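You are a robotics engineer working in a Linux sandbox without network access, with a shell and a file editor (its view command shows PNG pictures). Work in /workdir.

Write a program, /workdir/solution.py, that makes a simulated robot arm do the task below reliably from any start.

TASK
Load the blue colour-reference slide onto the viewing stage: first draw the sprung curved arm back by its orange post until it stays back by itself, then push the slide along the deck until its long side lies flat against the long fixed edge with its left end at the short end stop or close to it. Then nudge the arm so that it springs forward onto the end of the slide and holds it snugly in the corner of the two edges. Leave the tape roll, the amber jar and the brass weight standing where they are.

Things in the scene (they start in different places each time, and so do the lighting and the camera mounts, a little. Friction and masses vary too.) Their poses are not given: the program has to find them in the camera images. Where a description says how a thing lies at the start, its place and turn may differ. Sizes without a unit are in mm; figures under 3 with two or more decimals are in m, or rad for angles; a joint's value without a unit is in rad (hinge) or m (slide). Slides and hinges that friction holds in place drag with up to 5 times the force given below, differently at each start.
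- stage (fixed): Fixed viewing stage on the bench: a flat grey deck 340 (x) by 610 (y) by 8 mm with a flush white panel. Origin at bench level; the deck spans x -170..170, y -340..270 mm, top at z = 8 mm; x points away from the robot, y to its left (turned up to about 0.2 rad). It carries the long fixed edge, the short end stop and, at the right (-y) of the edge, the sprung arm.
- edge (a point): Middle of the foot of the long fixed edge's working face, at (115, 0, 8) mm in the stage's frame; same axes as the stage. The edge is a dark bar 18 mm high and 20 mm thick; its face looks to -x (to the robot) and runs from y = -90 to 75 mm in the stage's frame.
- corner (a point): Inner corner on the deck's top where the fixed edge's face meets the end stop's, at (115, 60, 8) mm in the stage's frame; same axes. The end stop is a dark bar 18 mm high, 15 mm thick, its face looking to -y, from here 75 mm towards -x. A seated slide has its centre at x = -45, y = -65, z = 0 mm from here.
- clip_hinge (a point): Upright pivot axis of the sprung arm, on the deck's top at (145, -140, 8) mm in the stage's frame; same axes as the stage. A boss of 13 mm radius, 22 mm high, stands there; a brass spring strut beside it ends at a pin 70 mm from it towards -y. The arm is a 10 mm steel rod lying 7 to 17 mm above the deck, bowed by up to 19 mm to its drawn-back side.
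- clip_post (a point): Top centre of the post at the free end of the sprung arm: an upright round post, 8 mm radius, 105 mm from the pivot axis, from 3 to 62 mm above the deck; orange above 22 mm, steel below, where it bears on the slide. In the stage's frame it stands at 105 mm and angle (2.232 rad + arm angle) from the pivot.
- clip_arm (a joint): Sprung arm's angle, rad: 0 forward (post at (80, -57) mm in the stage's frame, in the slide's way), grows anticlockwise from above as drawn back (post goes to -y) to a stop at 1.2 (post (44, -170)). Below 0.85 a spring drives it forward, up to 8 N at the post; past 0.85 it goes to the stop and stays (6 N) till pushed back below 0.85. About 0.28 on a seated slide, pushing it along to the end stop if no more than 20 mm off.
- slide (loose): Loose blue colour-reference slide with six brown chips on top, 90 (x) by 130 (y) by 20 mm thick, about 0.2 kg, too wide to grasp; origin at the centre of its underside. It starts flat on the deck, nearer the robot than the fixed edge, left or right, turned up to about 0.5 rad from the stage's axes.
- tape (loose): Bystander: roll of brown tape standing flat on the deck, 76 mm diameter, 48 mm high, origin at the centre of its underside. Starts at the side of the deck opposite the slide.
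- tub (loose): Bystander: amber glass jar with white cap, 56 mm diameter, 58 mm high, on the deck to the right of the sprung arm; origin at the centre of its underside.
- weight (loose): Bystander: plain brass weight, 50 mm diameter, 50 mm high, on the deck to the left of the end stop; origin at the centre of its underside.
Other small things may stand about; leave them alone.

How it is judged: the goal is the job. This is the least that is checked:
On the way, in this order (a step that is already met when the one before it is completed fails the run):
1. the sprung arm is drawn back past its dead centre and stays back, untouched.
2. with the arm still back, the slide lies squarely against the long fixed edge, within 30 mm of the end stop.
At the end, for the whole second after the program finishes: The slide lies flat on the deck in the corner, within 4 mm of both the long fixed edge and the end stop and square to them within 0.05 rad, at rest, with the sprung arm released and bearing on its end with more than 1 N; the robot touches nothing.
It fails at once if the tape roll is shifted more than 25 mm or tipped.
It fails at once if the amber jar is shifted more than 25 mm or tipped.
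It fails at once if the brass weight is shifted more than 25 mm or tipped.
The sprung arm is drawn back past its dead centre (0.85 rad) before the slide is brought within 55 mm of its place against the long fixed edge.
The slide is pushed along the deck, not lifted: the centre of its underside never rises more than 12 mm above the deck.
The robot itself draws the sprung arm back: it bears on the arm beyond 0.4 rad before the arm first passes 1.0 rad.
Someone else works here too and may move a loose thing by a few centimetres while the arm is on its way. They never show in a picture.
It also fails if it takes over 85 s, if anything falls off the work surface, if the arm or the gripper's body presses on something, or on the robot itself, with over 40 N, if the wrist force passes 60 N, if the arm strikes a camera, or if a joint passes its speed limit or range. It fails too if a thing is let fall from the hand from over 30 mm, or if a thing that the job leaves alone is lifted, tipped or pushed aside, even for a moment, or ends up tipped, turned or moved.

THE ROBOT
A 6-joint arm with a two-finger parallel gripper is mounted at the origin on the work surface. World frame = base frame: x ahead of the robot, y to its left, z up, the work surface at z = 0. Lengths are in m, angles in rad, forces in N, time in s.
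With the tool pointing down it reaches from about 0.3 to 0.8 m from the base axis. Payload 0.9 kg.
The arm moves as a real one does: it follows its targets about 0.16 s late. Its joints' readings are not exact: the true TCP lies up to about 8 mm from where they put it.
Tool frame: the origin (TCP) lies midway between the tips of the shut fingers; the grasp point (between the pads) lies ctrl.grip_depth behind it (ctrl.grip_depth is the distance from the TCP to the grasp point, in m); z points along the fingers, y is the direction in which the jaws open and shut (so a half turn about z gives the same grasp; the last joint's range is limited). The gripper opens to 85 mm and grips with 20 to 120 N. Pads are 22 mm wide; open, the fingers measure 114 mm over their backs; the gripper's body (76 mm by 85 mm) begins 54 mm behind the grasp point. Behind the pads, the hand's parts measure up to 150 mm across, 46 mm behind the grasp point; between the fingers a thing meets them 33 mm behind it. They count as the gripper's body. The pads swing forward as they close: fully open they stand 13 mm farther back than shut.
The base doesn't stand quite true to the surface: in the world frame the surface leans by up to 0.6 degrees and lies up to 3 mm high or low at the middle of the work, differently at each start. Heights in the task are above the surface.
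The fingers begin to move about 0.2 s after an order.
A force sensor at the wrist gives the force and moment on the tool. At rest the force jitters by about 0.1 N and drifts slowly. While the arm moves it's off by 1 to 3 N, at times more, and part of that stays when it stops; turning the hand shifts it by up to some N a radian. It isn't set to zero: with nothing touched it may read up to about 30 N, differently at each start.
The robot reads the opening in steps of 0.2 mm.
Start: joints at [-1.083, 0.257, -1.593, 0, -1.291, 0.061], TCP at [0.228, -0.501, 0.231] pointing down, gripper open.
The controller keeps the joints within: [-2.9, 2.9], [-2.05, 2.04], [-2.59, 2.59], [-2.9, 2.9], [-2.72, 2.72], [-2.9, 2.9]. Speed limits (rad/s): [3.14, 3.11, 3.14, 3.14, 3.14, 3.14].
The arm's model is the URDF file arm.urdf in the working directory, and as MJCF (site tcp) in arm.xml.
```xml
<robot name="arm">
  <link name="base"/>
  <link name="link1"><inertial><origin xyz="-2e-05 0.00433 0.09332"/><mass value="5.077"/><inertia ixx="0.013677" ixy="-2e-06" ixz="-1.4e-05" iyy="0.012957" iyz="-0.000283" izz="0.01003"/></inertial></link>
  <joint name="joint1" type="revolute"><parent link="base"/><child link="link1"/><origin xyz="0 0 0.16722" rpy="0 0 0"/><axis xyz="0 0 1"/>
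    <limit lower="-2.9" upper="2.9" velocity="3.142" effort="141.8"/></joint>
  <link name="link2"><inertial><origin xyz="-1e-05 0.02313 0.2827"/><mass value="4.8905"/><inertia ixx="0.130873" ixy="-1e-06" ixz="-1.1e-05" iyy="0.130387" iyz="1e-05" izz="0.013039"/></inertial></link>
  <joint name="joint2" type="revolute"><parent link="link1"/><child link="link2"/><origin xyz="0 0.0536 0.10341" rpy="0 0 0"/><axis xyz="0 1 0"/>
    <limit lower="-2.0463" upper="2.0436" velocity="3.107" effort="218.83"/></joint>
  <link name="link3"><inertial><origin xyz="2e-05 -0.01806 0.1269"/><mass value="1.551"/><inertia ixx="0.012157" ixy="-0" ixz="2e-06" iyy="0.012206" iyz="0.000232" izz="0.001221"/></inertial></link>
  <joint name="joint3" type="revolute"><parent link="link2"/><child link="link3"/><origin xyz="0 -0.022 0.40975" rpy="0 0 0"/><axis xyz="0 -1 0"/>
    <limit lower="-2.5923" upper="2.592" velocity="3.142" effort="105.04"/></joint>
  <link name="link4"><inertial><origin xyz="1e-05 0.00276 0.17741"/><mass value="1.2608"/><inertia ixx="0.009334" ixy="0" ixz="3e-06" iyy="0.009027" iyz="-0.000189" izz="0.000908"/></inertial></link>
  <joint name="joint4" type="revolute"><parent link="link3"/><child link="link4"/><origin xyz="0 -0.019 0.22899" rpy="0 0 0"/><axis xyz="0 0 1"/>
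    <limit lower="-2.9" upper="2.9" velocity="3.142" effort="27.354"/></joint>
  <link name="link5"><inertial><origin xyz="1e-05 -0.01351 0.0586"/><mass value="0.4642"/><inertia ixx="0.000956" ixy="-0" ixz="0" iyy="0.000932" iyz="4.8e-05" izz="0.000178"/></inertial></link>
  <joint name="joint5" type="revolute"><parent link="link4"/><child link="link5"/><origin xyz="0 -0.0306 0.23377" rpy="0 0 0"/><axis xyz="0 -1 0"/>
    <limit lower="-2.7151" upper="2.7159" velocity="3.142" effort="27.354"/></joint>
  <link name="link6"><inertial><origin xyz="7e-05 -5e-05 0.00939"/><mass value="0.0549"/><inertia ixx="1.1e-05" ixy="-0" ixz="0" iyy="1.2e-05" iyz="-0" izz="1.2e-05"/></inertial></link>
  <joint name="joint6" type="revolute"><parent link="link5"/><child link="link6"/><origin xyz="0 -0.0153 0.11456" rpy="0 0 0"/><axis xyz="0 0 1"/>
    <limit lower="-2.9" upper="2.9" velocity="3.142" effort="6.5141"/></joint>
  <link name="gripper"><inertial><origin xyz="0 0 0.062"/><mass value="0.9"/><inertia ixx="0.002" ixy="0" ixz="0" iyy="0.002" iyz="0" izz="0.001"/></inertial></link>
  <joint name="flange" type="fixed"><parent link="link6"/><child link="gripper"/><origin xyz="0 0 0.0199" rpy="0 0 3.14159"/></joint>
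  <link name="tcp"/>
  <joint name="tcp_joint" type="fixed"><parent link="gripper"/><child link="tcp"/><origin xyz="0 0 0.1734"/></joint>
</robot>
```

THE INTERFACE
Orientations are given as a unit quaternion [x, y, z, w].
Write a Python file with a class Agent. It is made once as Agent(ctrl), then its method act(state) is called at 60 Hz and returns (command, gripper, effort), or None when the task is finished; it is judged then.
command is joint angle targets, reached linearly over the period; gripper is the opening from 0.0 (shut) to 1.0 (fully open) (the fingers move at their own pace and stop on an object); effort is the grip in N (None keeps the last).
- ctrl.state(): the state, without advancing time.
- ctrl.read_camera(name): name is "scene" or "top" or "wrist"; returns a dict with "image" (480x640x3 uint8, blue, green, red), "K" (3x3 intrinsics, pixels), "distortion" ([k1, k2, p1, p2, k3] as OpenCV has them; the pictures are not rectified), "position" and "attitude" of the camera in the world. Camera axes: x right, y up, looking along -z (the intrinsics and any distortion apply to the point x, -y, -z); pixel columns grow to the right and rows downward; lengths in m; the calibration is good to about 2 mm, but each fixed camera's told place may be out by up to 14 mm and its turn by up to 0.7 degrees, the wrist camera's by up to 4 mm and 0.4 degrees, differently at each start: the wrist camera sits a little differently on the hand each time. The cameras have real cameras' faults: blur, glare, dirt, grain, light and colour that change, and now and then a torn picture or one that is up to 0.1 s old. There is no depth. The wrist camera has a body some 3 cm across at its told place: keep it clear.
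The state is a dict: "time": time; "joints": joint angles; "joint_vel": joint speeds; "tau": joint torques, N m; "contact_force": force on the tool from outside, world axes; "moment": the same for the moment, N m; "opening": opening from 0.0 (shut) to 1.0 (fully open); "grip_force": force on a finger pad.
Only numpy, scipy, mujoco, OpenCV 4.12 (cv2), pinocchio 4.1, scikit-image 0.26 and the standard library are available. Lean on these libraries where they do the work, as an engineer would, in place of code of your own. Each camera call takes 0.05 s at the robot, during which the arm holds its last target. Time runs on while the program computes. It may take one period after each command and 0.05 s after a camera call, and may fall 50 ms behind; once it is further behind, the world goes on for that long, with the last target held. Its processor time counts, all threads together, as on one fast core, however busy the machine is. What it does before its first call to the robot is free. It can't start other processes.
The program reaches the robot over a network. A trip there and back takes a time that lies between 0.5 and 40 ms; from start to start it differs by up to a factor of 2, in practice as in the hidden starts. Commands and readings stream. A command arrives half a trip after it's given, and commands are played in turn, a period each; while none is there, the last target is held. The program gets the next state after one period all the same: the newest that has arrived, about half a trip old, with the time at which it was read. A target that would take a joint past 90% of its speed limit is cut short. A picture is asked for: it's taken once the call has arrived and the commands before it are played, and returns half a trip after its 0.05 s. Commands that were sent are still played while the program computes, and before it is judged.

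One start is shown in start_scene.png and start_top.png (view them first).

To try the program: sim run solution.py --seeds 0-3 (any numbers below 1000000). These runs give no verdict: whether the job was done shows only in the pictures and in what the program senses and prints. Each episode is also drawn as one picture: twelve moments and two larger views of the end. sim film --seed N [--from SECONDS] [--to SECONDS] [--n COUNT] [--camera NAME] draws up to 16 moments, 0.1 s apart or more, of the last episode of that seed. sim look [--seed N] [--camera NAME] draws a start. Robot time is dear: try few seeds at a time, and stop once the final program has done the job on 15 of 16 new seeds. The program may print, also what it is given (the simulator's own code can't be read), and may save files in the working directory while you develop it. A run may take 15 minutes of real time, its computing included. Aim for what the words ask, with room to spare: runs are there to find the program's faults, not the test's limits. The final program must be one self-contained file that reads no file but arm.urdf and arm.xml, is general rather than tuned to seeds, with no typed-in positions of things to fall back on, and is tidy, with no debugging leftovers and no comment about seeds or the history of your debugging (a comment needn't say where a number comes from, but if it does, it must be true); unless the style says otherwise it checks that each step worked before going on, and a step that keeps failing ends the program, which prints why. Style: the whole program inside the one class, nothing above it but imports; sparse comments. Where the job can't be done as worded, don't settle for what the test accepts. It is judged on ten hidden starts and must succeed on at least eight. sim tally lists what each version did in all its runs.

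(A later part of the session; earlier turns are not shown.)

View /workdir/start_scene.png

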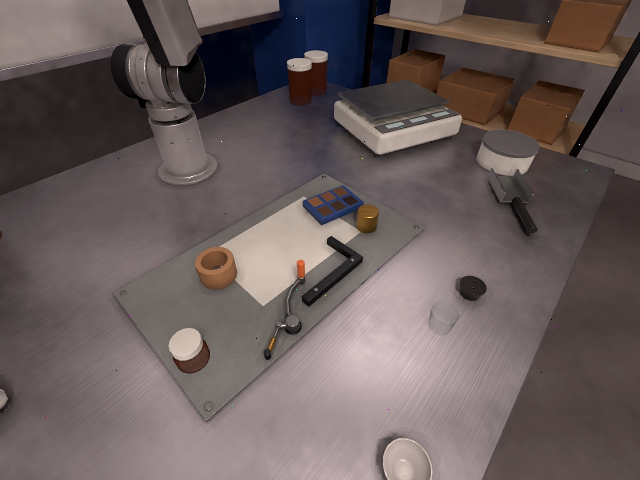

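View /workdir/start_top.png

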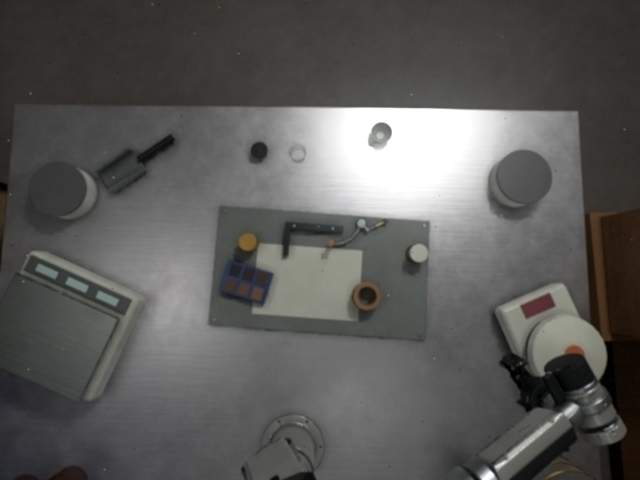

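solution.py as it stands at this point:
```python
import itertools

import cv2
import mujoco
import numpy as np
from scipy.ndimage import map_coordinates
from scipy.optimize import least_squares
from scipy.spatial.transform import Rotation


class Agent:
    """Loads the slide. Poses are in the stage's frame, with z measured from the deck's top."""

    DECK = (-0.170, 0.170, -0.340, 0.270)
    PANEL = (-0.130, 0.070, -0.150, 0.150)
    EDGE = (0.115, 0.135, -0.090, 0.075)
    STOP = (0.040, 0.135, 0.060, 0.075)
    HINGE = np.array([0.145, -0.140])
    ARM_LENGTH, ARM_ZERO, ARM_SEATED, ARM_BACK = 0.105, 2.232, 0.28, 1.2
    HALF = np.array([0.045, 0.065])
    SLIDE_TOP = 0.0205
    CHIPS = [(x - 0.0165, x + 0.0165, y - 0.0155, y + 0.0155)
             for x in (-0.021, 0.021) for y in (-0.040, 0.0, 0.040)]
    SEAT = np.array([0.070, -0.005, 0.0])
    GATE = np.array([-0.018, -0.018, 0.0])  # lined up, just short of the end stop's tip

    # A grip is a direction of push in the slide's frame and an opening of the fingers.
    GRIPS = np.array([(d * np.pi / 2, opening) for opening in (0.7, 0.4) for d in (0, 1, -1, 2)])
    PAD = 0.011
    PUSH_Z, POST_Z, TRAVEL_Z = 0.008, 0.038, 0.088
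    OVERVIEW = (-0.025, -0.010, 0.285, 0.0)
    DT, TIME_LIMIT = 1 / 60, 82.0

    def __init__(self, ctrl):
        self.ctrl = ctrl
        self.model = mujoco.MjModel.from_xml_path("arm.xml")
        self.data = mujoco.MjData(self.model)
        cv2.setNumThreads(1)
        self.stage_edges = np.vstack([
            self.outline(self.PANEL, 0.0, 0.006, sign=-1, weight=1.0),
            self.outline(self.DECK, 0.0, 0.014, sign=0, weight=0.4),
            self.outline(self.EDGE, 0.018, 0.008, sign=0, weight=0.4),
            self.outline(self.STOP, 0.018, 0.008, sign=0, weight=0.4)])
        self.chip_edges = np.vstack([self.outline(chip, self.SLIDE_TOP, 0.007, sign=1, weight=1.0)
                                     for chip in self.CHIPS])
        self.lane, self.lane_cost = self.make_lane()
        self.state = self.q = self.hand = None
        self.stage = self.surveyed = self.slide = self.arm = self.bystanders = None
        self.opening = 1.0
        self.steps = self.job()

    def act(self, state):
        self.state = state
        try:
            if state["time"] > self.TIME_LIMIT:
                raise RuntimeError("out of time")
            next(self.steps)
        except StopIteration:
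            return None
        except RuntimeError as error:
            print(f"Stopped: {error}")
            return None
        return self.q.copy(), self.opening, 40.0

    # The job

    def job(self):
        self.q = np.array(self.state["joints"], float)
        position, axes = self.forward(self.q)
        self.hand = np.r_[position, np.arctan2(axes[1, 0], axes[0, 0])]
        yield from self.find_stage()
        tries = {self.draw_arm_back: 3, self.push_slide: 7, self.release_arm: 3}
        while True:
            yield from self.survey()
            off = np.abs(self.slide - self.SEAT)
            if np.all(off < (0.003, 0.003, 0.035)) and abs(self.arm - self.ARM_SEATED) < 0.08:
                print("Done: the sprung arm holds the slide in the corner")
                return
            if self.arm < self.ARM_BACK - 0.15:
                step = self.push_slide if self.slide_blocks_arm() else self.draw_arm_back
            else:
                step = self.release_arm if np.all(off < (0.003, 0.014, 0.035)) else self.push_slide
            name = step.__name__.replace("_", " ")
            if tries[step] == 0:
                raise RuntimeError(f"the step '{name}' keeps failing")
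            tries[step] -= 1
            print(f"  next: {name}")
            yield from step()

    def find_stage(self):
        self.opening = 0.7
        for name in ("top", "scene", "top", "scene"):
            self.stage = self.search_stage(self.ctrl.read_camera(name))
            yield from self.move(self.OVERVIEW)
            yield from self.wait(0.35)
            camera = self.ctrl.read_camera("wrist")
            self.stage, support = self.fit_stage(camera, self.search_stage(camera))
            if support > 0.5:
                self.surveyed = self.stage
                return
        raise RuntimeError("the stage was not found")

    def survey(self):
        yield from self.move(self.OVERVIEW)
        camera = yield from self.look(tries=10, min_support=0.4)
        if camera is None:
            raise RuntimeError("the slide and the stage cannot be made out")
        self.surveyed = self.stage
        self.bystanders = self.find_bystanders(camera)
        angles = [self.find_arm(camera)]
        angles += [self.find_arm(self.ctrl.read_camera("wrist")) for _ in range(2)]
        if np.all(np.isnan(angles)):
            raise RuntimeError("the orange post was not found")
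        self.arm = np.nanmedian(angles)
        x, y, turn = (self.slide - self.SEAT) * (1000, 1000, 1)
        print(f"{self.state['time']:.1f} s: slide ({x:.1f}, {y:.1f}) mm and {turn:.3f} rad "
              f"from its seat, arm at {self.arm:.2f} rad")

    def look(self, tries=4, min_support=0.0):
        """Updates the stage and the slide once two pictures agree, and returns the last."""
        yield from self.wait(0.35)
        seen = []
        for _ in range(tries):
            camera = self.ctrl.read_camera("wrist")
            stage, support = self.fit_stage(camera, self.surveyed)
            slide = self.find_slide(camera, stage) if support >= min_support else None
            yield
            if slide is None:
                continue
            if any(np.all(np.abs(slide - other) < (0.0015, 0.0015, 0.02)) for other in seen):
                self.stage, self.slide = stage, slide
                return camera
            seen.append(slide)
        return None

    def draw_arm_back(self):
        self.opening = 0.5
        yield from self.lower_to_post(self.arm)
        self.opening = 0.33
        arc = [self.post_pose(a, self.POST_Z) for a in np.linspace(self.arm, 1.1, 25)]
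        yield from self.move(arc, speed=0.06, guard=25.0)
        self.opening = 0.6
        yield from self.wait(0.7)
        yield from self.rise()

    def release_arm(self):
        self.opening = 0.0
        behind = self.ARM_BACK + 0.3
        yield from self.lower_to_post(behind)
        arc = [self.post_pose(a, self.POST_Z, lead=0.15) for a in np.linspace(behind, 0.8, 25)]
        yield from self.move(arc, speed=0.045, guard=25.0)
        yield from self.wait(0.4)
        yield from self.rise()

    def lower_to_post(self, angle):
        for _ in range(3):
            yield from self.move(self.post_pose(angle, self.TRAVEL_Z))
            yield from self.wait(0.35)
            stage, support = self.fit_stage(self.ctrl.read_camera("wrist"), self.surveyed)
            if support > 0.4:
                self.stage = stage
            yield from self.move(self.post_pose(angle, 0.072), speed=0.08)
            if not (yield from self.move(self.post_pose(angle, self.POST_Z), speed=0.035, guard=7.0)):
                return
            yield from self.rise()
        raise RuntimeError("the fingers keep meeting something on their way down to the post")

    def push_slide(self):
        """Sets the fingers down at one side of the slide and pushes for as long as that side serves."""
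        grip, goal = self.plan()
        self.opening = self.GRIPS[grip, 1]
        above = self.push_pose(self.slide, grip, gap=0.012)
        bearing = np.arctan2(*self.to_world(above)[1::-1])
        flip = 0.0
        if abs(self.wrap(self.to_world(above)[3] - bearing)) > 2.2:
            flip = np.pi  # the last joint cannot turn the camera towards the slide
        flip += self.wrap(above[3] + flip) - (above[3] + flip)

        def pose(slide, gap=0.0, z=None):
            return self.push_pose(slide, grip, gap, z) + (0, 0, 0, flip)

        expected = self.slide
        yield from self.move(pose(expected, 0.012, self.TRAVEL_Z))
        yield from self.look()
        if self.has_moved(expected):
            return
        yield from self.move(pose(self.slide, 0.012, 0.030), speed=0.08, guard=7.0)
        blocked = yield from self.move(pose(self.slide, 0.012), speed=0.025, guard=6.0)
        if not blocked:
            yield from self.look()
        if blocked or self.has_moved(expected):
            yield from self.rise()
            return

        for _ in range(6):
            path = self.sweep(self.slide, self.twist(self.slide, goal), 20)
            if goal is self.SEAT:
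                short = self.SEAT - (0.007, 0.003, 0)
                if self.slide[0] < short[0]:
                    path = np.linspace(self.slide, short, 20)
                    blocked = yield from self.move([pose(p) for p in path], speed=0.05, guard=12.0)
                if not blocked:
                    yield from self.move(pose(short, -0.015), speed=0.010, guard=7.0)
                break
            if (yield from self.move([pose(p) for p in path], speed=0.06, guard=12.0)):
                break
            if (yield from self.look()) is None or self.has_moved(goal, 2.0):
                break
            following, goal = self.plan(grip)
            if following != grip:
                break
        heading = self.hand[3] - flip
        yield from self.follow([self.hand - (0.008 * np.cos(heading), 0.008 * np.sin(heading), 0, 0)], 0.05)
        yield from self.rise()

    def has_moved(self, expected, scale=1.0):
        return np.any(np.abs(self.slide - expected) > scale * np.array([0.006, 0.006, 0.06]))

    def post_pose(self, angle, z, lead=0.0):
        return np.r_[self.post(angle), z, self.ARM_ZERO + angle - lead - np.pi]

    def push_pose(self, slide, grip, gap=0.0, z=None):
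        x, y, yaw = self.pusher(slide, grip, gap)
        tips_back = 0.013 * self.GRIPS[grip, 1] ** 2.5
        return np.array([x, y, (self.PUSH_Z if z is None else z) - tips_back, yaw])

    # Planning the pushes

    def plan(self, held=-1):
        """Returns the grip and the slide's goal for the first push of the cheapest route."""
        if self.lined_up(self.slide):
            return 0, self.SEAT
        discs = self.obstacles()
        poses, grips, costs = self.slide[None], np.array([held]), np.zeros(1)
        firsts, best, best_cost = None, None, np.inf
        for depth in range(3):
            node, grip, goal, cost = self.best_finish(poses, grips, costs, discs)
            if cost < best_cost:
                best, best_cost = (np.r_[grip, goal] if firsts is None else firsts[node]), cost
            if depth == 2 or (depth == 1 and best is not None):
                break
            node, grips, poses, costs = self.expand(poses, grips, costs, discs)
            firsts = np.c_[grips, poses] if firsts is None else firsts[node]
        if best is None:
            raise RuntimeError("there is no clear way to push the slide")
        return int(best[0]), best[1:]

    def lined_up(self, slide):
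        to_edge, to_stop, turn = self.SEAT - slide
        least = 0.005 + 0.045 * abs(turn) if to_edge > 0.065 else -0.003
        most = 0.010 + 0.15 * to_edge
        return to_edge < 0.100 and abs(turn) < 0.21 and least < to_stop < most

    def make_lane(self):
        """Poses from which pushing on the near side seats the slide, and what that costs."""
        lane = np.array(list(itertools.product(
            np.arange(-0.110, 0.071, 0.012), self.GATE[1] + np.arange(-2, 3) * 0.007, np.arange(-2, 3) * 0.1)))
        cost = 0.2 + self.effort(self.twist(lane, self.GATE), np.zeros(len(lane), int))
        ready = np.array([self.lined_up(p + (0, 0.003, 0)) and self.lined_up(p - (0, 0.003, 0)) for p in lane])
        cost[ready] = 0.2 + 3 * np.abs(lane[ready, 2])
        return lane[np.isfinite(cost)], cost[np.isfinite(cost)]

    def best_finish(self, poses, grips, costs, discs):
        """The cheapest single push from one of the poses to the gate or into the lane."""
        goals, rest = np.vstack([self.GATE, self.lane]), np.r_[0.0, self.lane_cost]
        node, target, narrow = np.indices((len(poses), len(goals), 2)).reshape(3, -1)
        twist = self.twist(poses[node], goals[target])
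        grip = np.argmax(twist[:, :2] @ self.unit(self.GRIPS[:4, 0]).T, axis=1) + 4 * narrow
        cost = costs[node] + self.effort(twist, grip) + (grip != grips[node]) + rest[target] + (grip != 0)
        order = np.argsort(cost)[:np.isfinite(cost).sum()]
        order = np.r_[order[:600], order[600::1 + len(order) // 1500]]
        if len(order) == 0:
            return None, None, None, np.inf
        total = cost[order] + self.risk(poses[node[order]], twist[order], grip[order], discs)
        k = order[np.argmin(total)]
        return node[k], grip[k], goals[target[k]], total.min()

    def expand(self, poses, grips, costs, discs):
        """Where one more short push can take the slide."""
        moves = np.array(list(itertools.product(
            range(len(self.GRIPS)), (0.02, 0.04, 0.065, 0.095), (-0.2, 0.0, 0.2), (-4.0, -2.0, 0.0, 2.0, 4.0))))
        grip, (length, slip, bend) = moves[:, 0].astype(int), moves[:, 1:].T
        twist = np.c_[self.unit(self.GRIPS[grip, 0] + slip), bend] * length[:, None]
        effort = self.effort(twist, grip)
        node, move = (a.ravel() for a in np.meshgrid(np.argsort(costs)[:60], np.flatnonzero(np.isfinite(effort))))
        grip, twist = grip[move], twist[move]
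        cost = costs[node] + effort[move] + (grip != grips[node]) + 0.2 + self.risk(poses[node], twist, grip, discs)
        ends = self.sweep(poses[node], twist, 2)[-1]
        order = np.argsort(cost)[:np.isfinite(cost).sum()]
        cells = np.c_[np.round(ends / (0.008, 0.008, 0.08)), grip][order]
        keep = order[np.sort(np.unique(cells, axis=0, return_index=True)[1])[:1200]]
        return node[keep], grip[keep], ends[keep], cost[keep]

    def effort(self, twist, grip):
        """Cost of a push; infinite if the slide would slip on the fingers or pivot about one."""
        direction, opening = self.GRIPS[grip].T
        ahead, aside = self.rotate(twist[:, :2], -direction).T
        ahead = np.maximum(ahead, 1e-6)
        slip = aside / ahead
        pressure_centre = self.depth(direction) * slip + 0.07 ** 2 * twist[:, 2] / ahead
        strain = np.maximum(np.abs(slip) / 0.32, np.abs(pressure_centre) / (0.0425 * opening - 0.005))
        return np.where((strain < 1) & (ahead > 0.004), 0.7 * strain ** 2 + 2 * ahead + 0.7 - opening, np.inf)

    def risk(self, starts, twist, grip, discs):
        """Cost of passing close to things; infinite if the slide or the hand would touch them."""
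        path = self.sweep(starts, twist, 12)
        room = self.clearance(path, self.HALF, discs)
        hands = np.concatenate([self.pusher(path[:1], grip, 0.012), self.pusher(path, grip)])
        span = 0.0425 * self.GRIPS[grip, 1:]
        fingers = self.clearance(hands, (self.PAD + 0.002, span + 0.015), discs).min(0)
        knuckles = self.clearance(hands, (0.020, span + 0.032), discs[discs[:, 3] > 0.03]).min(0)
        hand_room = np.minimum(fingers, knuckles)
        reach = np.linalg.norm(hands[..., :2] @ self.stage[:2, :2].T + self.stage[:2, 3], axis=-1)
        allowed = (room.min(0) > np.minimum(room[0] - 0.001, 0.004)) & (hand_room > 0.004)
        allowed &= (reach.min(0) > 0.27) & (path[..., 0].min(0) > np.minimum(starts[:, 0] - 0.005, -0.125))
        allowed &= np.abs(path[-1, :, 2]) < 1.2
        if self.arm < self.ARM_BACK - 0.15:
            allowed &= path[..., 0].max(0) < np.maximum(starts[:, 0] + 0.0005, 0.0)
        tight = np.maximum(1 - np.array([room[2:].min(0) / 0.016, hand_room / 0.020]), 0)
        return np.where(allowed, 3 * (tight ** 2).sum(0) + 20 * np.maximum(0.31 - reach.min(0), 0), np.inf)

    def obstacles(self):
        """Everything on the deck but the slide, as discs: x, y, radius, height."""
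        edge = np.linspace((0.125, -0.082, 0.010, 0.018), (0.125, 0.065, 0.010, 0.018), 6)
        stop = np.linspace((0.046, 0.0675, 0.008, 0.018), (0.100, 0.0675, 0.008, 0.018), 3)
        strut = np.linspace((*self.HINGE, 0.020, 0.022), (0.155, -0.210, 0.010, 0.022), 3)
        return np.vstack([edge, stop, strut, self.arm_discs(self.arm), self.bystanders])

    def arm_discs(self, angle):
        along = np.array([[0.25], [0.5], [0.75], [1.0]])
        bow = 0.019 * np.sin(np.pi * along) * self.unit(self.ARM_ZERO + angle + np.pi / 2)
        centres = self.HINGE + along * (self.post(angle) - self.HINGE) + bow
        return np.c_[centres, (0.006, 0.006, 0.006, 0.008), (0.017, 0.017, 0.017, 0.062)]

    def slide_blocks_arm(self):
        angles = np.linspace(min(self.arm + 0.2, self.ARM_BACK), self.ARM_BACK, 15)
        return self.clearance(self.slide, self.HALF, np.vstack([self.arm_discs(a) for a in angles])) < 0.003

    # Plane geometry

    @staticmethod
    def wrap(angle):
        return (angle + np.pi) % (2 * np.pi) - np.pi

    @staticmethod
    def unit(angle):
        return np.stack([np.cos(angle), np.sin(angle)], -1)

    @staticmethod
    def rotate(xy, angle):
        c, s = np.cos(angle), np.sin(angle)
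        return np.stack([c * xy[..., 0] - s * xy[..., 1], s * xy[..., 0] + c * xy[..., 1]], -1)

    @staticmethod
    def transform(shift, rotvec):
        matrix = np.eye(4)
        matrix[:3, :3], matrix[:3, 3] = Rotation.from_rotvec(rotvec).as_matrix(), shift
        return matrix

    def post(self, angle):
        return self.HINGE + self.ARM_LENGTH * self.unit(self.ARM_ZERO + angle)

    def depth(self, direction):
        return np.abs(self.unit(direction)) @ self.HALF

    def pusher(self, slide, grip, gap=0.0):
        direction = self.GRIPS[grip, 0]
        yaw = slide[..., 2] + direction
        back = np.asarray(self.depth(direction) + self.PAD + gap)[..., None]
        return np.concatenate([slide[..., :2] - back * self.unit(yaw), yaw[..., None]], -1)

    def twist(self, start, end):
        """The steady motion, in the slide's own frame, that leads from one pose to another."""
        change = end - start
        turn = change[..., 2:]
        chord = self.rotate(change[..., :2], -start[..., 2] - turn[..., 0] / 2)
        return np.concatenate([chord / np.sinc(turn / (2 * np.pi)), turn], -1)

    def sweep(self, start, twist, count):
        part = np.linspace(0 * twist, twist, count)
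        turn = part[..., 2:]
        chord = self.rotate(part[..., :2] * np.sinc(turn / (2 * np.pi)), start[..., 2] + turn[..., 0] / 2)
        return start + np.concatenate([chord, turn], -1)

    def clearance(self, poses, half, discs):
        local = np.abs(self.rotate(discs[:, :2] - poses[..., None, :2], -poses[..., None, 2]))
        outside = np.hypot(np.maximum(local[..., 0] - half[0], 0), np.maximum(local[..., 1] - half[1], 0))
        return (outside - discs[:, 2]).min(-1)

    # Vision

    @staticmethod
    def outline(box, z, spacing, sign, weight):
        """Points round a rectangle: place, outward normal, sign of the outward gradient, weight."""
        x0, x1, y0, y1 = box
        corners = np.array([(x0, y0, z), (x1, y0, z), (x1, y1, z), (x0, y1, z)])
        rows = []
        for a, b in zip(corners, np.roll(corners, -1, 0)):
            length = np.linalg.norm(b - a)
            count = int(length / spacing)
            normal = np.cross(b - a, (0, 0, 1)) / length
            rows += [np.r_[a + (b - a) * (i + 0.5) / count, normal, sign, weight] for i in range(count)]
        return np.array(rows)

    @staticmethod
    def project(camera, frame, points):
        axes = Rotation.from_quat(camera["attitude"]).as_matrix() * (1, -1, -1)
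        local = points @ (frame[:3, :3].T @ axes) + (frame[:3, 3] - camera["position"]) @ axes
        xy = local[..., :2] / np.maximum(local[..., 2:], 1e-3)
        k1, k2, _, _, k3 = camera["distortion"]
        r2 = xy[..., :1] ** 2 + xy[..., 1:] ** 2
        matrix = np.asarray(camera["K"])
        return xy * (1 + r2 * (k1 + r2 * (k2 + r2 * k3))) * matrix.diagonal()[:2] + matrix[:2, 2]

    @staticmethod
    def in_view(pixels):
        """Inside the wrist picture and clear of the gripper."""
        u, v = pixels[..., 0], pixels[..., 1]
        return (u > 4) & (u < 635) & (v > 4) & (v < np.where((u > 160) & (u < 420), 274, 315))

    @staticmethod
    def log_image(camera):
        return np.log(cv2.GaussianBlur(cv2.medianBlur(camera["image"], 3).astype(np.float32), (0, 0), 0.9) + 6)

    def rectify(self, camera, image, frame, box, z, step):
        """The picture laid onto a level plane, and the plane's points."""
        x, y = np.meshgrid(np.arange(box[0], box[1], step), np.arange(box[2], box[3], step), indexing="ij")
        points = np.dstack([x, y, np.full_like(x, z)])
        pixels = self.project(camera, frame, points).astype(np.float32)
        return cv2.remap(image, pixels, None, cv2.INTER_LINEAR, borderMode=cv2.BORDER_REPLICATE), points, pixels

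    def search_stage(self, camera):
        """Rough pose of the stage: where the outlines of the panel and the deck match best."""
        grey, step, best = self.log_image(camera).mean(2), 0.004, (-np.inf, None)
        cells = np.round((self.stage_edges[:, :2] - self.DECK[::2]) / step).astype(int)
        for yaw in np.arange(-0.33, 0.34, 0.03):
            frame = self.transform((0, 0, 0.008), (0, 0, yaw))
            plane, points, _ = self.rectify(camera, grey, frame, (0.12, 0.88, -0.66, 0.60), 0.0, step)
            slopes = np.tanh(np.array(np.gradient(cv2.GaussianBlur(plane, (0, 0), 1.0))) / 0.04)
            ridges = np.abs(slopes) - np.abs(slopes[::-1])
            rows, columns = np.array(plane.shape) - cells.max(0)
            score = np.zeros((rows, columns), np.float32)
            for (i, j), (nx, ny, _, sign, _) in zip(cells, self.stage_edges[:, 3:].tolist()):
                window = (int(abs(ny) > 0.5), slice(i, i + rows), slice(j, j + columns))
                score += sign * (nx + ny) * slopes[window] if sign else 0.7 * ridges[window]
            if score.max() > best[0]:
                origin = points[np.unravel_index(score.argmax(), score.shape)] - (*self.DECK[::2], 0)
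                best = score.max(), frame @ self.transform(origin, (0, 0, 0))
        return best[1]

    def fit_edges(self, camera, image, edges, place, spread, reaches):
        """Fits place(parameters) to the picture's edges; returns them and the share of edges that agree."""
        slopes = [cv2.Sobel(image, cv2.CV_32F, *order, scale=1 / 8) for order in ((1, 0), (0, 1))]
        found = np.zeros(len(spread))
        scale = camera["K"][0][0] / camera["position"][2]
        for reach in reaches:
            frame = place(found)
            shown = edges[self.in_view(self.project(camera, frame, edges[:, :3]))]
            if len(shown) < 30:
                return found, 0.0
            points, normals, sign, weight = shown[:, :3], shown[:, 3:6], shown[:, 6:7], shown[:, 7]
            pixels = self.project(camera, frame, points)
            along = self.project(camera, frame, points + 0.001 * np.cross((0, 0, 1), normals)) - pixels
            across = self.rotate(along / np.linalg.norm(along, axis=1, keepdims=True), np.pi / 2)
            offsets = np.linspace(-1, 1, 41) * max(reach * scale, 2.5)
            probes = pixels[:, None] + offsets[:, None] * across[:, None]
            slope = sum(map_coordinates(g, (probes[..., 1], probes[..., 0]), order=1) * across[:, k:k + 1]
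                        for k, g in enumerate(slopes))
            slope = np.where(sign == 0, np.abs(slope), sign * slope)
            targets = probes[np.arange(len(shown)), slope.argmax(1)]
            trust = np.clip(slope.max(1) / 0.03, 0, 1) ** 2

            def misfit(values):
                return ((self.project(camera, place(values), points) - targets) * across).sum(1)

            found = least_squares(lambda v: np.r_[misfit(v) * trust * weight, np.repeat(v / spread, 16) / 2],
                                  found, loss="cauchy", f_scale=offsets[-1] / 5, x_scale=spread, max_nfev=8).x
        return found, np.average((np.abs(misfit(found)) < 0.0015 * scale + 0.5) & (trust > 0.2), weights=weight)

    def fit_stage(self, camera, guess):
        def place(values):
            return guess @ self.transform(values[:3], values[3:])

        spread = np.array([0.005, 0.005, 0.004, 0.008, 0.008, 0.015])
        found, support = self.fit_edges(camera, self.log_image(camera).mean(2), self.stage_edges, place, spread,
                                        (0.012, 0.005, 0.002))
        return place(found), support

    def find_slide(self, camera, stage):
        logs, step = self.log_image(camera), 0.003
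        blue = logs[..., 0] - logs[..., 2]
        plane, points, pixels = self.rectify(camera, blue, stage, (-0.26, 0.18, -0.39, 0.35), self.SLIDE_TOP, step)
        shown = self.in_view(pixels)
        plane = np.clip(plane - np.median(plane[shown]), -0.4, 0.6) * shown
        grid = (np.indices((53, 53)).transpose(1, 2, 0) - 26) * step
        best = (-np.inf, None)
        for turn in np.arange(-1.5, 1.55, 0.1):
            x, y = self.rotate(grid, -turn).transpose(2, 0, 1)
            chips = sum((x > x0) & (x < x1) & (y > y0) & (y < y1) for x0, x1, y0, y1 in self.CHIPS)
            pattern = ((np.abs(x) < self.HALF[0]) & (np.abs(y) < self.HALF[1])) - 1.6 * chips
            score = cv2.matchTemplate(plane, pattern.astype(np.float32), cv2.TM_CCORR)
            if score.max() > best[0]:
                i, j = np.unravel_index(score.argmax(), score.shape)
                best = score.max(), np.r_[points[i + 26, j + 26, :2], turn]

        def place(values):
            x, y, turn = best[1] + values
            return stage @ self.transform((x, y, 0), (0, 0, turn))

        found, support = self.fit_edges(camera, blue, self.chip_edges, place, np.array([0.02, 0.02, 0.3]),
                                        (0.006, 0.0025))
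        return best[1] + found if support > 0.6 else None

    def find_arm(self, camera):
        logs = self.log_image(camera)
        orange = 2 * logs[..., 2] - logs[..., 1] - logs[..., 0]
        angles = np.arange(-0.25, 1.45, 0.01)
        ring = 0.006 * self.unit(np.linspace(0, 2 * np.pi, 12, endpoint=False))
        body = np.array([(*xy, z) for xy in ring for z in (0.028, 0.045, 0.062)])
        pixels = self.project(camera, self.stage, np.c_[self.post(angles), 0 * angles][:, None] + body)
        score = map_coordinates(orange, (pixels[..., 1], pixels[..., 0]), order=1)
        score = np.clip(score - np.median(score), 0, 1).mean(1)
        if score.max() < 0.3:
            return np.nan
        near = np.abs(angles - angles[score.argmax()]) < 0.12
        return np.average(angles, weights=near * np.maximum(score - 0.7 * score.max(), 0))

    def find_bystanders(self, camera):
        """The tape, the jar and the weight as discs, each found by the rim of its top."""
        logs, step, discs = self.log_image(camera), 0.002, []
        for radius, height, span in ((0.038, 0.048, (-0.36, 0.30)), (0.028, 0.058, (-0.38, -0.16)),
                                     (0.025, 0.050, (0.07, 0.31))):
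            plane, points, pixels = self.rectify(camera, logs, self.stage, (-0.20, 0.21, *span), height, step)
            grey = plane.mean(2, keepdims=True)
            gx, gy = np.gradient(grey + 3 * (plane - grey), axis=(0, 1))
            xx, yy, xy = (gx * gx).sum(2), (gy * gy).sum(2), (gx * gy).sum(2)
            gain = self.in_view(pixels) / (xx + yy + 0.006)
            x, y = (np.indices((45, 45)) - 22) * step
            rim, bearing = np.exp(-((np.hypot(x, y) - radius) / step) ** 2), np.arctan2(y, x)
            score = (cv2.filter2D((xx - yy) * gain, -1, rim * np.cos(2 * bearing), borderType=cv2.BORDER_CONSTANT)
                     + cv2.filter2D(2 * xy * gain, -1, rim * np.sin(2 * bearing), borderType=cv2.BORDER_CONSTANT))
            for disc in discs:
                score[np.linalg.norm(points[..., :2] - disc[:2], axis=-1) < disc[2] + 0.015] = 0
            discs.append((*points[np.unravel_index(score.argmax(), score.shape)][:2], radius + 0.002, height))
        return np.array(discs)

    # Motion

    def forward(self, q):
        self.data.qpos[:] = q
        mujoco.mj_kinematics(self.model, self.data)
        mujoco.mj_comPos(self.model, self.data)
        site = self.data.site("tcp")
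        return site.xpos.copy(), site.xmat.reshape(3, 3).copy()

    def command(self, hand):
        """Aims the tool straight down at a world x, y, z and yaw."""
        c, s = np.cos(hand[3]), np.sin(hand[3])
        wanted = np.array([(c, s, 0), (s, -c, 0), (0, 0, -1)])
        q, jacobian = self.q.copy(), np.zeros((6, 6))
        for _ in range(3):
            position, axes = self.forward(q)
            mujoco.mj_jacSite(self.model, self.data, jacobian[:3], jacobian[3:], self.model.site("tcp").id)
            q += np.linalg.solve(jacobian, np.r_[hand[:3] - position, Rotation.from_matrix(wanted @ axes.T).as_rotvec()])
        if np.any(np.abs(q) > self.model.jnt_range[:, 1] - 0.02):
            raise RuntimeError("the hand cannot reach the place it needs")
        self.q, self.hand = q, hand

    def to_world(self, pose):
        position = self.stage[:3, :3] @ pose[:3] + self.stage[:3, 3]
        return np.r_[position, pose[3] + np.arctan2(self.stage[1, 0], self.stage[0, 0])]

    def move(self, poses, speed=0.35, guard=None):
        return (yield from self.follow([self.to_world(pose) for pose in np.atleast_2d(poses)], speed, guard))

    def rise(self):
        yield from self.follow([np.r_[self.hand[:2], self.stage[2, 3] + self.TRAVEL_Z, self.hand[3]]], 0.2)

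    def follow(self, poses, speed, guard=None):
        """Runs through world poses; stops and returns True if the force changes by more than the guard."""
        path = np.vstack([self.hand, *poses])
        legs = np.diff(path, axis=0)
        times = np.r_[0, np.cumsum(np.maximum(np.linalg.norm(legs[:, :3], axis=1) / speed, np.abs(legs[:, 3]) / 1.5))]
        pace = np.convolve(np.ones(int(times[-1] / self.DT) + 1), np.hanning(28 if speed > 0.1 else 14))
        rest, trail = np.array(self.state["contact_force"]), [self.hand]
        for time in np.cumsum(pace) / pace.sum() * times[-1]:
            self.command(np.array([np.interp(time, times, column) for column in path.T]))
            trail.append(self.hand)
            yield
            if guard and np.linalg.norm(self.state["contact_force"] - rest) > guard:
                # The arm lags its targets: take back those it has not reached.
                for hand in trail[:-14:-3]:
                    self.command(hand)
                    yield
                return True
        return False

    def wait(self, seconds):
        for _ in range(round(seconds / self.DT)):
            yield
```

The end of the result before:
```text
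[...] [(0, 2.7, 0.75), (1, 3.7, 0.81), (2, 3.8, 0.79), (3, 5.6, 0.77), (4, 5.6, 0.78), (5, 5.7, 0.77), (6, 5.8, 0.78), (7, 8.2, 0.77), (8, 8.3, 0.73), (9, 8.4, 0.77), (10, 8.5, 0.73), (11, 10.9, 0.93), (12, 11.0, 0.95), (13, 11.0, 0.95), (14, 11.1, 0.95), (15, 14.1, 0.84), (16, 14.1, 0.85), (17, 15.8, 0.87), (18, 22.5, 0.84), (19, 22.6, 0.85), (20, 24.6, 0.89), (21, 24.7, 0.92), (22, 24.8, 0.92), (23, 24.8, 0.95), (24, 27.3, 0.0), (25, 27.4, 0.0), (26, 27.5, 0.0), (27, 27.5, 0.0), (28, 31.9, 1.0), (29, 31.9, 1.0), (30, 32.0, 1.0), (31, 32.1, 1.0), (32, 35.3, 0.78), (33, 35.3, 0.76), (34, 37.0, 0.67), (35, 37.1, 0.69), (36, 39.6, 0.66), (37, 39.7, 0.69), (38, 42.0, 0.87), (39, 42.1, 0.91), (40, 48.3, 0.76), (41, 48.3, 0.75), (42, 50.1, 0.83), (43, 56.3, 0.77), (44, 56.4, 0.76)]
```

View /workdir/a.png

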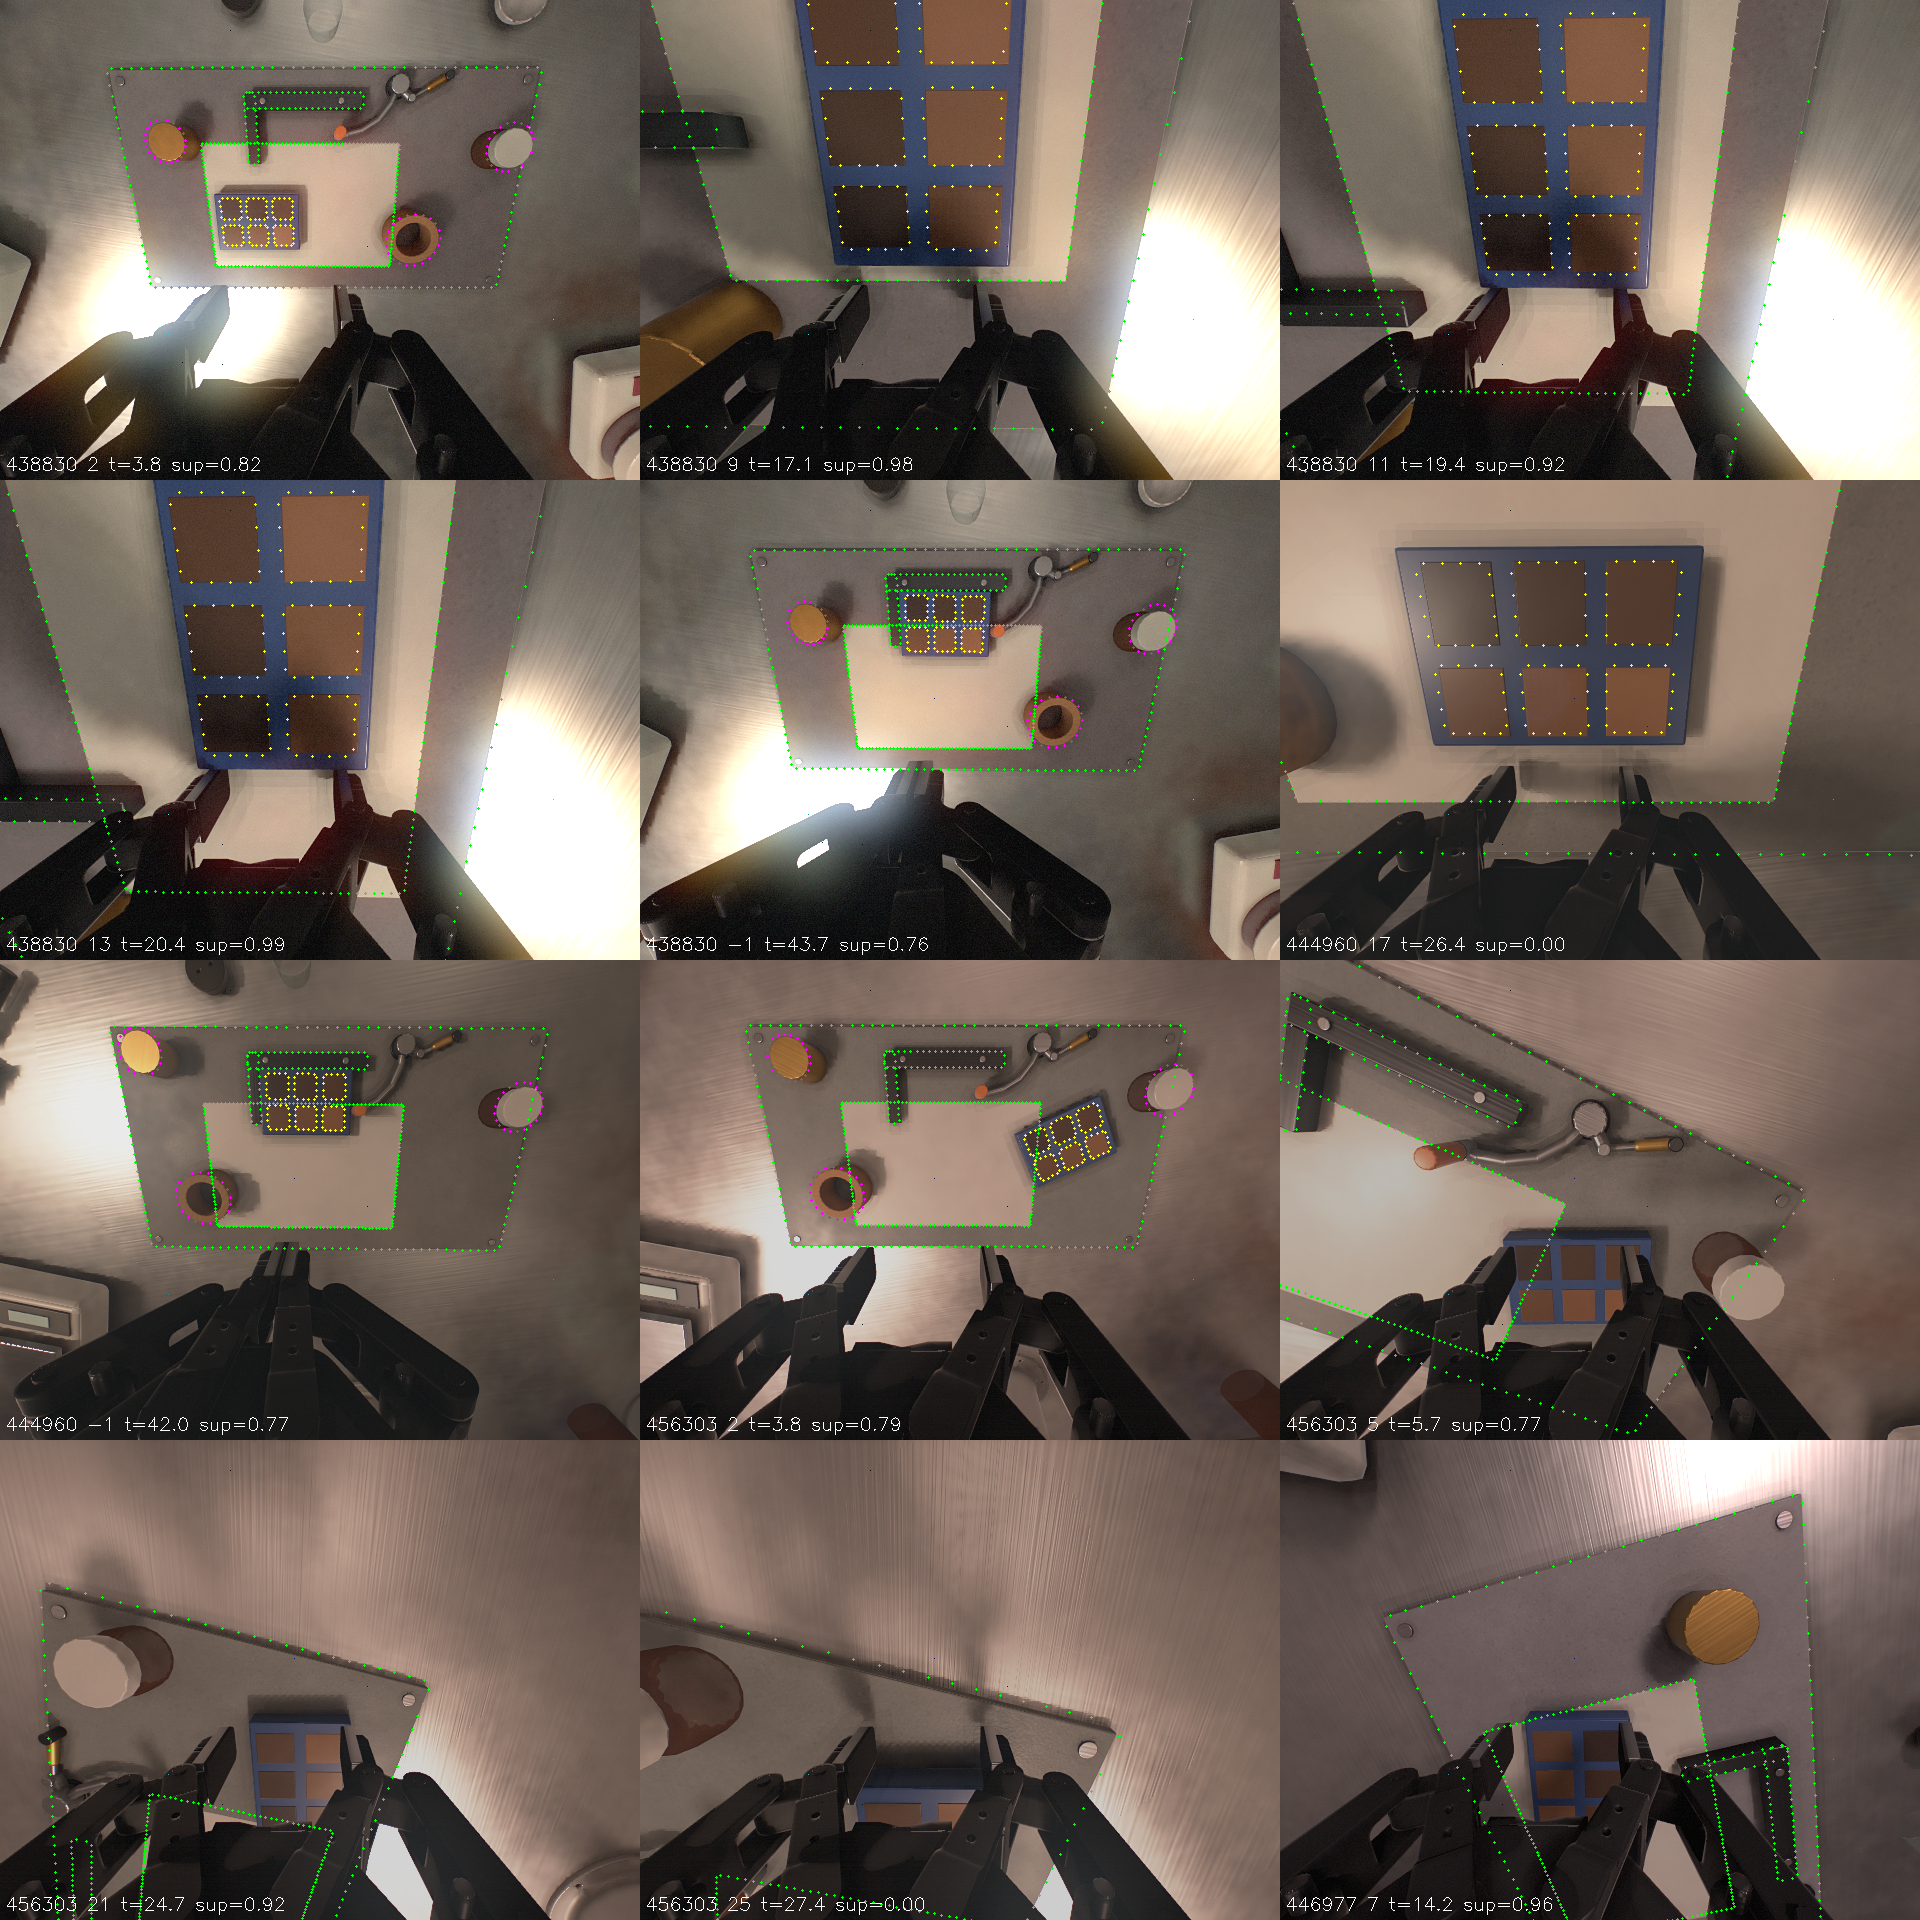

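```bash
cd /workdir; python - <<'E'
s=open('solution.py').read()
def rep(a,b):
    global s
    assert s.count(a)==1,a
    s=s.replace(a,b)
rep('''            if self.arm < self.ARM_BACK - 0.15:
                step = self.push_slide if self.slide_blocks_arm() else self.draw_arm_back
            else:
                step = self.release_arm if np.all(off < (0.003, 0.014, 0.035)) else self.push_slide
''','''            if self.arm_is_back():
                step = self.release_arm if np.all(off < (0.003, 0.012, 0.035)) else self.push_slide
            else:
                step = self.push_slide if self.slide_blocks_arm() else self.draw_arm_back
''')
rep('''    def find_stage(self):''','''    def arm_is_back(self):
        return self.arm > self.ARM_BACK - 0.15

    def find_stage(self):''')
rep("self.look(tries=10, min_support=0.4)","self.look(tries=12)")
rep('''    def look(self, tries=4, min_support=0.0):
        """Updates the stage and the slide once two pictures agree, and returns the last."""''','''    def look(self, tries=5, refit=True):
        """Updates the slide once two pictures agree. Low views show too little to refit the stage."""''')
rep('''            stage, support = self.fit_stage(camera, self.surveyed)
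            slide = self.find_slide(camera, stage) if support >= min_support else None''','''            stage, support = self.fit_stage(camera, self.surveyed) if refit else (self.stage, 1.0)
            slide = self.find_slide(camera, stage) if support > 0.4 else None''')
a=s.index("    def push_slide(self):"); b=s.index("    def has_moved")
s=s[:a]+'''    def push_slide(self):
        """Sets the fingers down at one side of the slide and pushes for as long as that side serves."""
        grip, goal = self.plan()
        self.opening = self.GRIPS[grip, 1]
        # The camera faces the slide unless the last joint cannot turn that far.
        for spin in (0.0, -2 * np.pi, -np.pi, np.pi):
            if self.wrist_reaches(goal, grip, spin):
                break
        facing = np.cos(spin) > 0

        def pose(slide, gap=0.0, z=self.PUSH_Z):
            return self.push_pose(slide, grip, spin, gap, z)

        if (yield from self.lower_to_slide(pose, facing)):
            for _ in range(6):
                if goal is self.SEAT:
                    yield from self.press_home(pose)
                    break
                path = self.sweep(self.slide, self.twist(self.slide, goal), 20)
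                blocked = yield from self.move([pose(p) for p in path], speed=0.06, guard=12.0)
                if blocked or not facing or not self.arm_is_back():
                    break
                if (yield from self.look(refit=False)) is None or self.has_moved(goal, 2.0):
                    break
                following, goal = self.plan(grip)
                if following != grip or not self.wrist_reaches(goal, grip, spin):
                    break
            yield from self.follow([self.hand - np.r_[0.008 * self.unit(self.hand[3] - spin), 0, 0]], 0.05)
        yield from self.rise()

    def lower_to_slide(self, pose, facing):
        """Returns False if the slide has been moved or the fingers land on something."""
        expected = self.slide
        yield from self.move(pose(expected, 0.012 if facing else -0.140, self.TRAVEL_Z))
        yield from self.look()
        if self.has_moved(expected):
            return False
        if not facing:
            yield from self.move(pose(self.slide, 0.012, self.TRAVEL_Z))
            yield from self.wait(0.3)
        if (yield from self.move(pose(self.slide, 0.012, 0.030), speed=0.07, guard=6.0)):
            return False
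        if (yield from self.move(pose(self.slide, 0.012), speed=0.02, guard=5.0)):
            return False
        if facing:
            yield from self.look(refit=False)
        return not self.has_moved(expected)

    def press_home(self, pose):
        short = self.SEAT - (0.007, 0.003, 0)
        if self.slide[0] < short[0]:
            path = [pose(p) for p in np.linspace(self.slide, short, 20)]
            if (yield from self.move(path, speed=0.05, guard=10.0)):
                return
        else:
            short[1] = self.slide[1]
        yield from self.move(pose(short, -0.018), speed=0.010, guard=7.0)

    def wrist_reaches(self, goal, grip, spin):
        hands = [self.to_world(self.push_pose(slide, grip, spin, 0.0, 0.0)) for slide in (self.slide, goal)]
        return all(abs(np.arctan2(y, x) + 0.08 - yaw) < 2.75 for x, y, _, yaw in hands)

'''+s[b:]
rep('''    def push_pose(self, slide, grip, gap=0.0, z=None):''','''    def push_pose(self, slide, grip, spin, gap, z):''')
rep("(self.PUSH_Z if z is None else z) - tips_back, yaw])","z - tips_back, yaw + spin])")
rep('''        if self.lined_up(self.slide):''','''        if self.arm_is_back() and self.lined_up(self.slide):''')
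rep('''        if self.arm < self.ARM_BACK - 0.15:
            allowed &= path[..., 0].max(0) < np.maximum(starts[:, 0] + 0.0005, 0.0)''','''        if not self.arm_is_back():
            allowed &= path[1:, :, 0].max(0) < np.maximum(starts[:, 0] - 0.001, -0.010)''')
rep('''            self.outline(self.PANEL, 0.0, 0.006, sign=-1, weight=1.0),
            self.outline(self.DECK, 0.0, 0.014, sign=0, weight=0.4),
            self.outline(self.EDGE, 0.018, 0.008, sign=0, weight=0.4),
            self.outline(self.STOP, 0.018, 0.008, sign=0, weight=0.4)])''','''            self.outline(self.PANEL, 0.0, 0.006, sign=-1, weight=1.0),
            self.outline(self.DECK, 0.0, 0.014, sign=0, weight=0.4),
            self.outline(self.EDGE, 0.018, 0.008, sign=0, weight=0.25),
            self.outline(self.STOP, 0.018, 0.008, sign=0, weight=0.25)])''')
rep("(0.012, 0.005, 0.002)","(0.016, 0.006, 0.002)")
open('solution.py','w').write(s)
E
sed -i "s/if not k or len/if 'tries' not in k or len/" tail.txt
cat > pl.py <<'E'
import numpy as np,time,collections,sys
from solution import Agent
A=Agent(None); rng=np.random.default_rng(int(sys.argv[1])); U=rng.uniform
C=collections.Counter(); T=0; rooms=[]
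for n in range(250):
    while 1:
        A.stage=A.transform((U(.48,.6),U(-.06,.06),.008),(0,0,U(-.2,.2))); sd=rng.choice([-1,1])
        A.slide=np.array([U(-.1,.014),sd*U(.03,.21),U(-.55,.55)]); A.arm=0
        A.bystanders=np.array([(U(-.09,-.04),-sd*U(.15,.2),.04,.048),(U(0,.1),U(-.3,-.27),.03,.058),(U(.03,.14),U(.15,.235),.027,.05)])
        if A.clearance(A.slide,A.HALF,A.obstacles())>.008: break
    s0=A.slide.copy(); held=-1; g=0; log=[]; room=1
    try:
        for k in range(12):
            if A.arm==0 and not A.slide_blocks_arm(): A.arm=1.2
            t=time.time(); grip,goal=A.plan(held)
            if grip!=held and held>=0: grip,goal=A.plan()
            T=max(T,time.time()-t); g+=grip!=held; log.append((grip,(goal*1e3).round().tolist()))
            if goal is A.SEAT: break
            p=A.sweep(A.slide,A.twist(A.slide,goal),20)
            room=min(room,A.clearance(A.pusher(p,grip),(.02,.0425*A.GRIPS[grip,1]+.032),A.bystanders).min(),A.clearance(A.pusher(p[0],grip,.012),(.02,.0425*A.GRIPS[grip,1]+.032),A.bystanders))
            held=grip if A.arm else -1; A.slide=goal+rng.normal(size=3)*(.0015,.0015,.01)
        else: g='loop'
    except RuntimeError: g='fail'
    C[g]+=1; rooms.append(room)
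    if g not in (1,2,3): print(g,(s0*1e3).round(),(A.bystanders[1:,:2]*1e3).round().tolist(),A.stage[0,3].round(2),log)
print(C,T,np.percentile(rooms,[0,2,5,10,25]).round(3))
E
export OMP_NUM_THREADS=1; for i in 1 2 3; do python pl.py $i > pl$i.txt & done; wait; cat pl?.txt
```

```text
fail [ -15.  110. -320.] [[30.0, -270.0], [59.0, 222.0]] 0.48 []
fail [ -47. -202.  432.] [[15.0, -297.0], [69.0, 168.0]] 0.53 []
4 [ 11. 176. 190.] [[10.0, -290.0], [114.0, 214.0]] 0.49 [(0, [29.0, 183.0, 150.0]), (1, [12.0, 277.0, -228.0]), (2, [-38.0, -18.0, 0.0]), (0, [-18.0, -18.0, 0.0]), (0, [70.0, -5.0, 0.0])]
4 [ -6. 165. 487.] [[69.0, -289.0], [89.0, 228.0]] 0.5 [(0, [10.0, 177.0, 407.0]), (1, [-28.0, 265.0, 23.0]), (2, [-26.0, -18.0, 0.0]), (0, [70.0, -5.0, 0.0])]
fail [-29. 130. 455.] [[55.0, -289.0], [35.0, 197.0]] 0.5 []
fail [ -25. -160.  178.] [[52.0, -286.0], [85.0, 190.0]] 0.52 []
Counter({2: 213, 3: 23, 1: 8, 'fail': 4, 4: 2}) 0.37480807304382324 [0.005 0.008 0.014 0.018 0.028]
fail [ -37. -144.  -14.] [[13.0, -276.0], [131.0, 219.0]] 0.55 []
fail [  6. 142. 467.] [[57.0, -300.0], [114.0, 162.0]] 0.54 []
4 [  2. 170. 514.] [[22.0, -276.0], [119.0, 204.0]] 0.54 [(2, [9.0, 151.0, 554.0]), (3, [-76.0, 105.0, 379.0]), (2, [-38.0, -18.0, 0.0]), (0, [-18.0, -18.0, 0.0]), (0, [70.0, -5.0, 0.0])]
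4 [ 12. -53. 242.] [[95.0, -292.0], [38.0, 229.0]] 0.54 [(1, [-2.0, -18.0, 0.0]), (6, [-8.0, -83.0, 133.0]), (1, [-18.0, -18.0, 0.0]), (0, [70.0, -5.0, 0.0])]
fail [ -34. -201.  248.] [[29.0, -292.0], [105.0, 224.0]] 0.58 []
fail [  3. 141. 275.] [[12.0, -285.0], [70.0, 203.0]] 0.56 []
fail [  -9.   94. -480.] [[85.0, -278.0], [36.0, 219.0]] 0.48 []
fail [ -32.   98. -463.] [[10.0, -285.0], [31.0, 184.0]] 0.6 []
Counter({2: 203, 3: 29, 1: 10, 'fail': 6, 4: 2}) 0.6738550662994385 [0.005 0.007 0.014 0.017 0.027]
fail [  7. 147. 511.] [[7.0, -289.0], [132.0, 159.0]] 0.52 []
fail [ -21. -177.  -78.] [[25.0, -297.0], [77.0, 205.0]] 0.51 []
fail [ -36.   74. -455.] [[83.0, -281.0], [50.0, 156.0]] 0.53 []
fail [ -36. -196.  499.] [[42.0, -291.0], [119.0, 178.0]] 0.49 []
4 [  -3.  128. -532.] [[36.0, -294.0], [58.0, 228.0]] 0.5 [(1, [3.0, 147.0, -492.0]), (7, [-86.0, 174.0, -485.0]), (2, [-110.0, -25.0, 100.0]), (0, [-18.0, -18.0, 0.0]), (0, [70.0, -5.0, 0.0])]
fail [  -9. -190.  417.] [[57.0, -292.0], [91.0, 182.0]] 0.55 []
fail [ -25.  107. -305.] [[94.0, -275.0], [30.0, 224.0]] 0.55 []
fail [ -1. 170. 165.] [[36.0, -271.0], [87.0, 180.0]] 0.52 []
fail [-19. 156. 410.] [[66.0, -287.0], [74.0, 158.0]] 0.48 []
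fail [ -21. -200.  392.] [[54.0, -294.0], [93.0, 233.0]] 0.54 []
fail [ -29. -168.  298.] [[28.0, -271.0], [119.0, 220.0]] 0.49 []
fail [ 10. -39.  97.] [[62.0, -280.0], [37.0, 205.0]] 0.55 []
fail [  8. 158. 546.] [[37.0, -274.0], [108.0, 178.0]] 0.55 []
Counter({2: 207, 3: 26, 'fail': 12, 1: 4, 4: 1}) 0.20603609085083008 [0.006 0.009 0.013 0.017 0.026]
```

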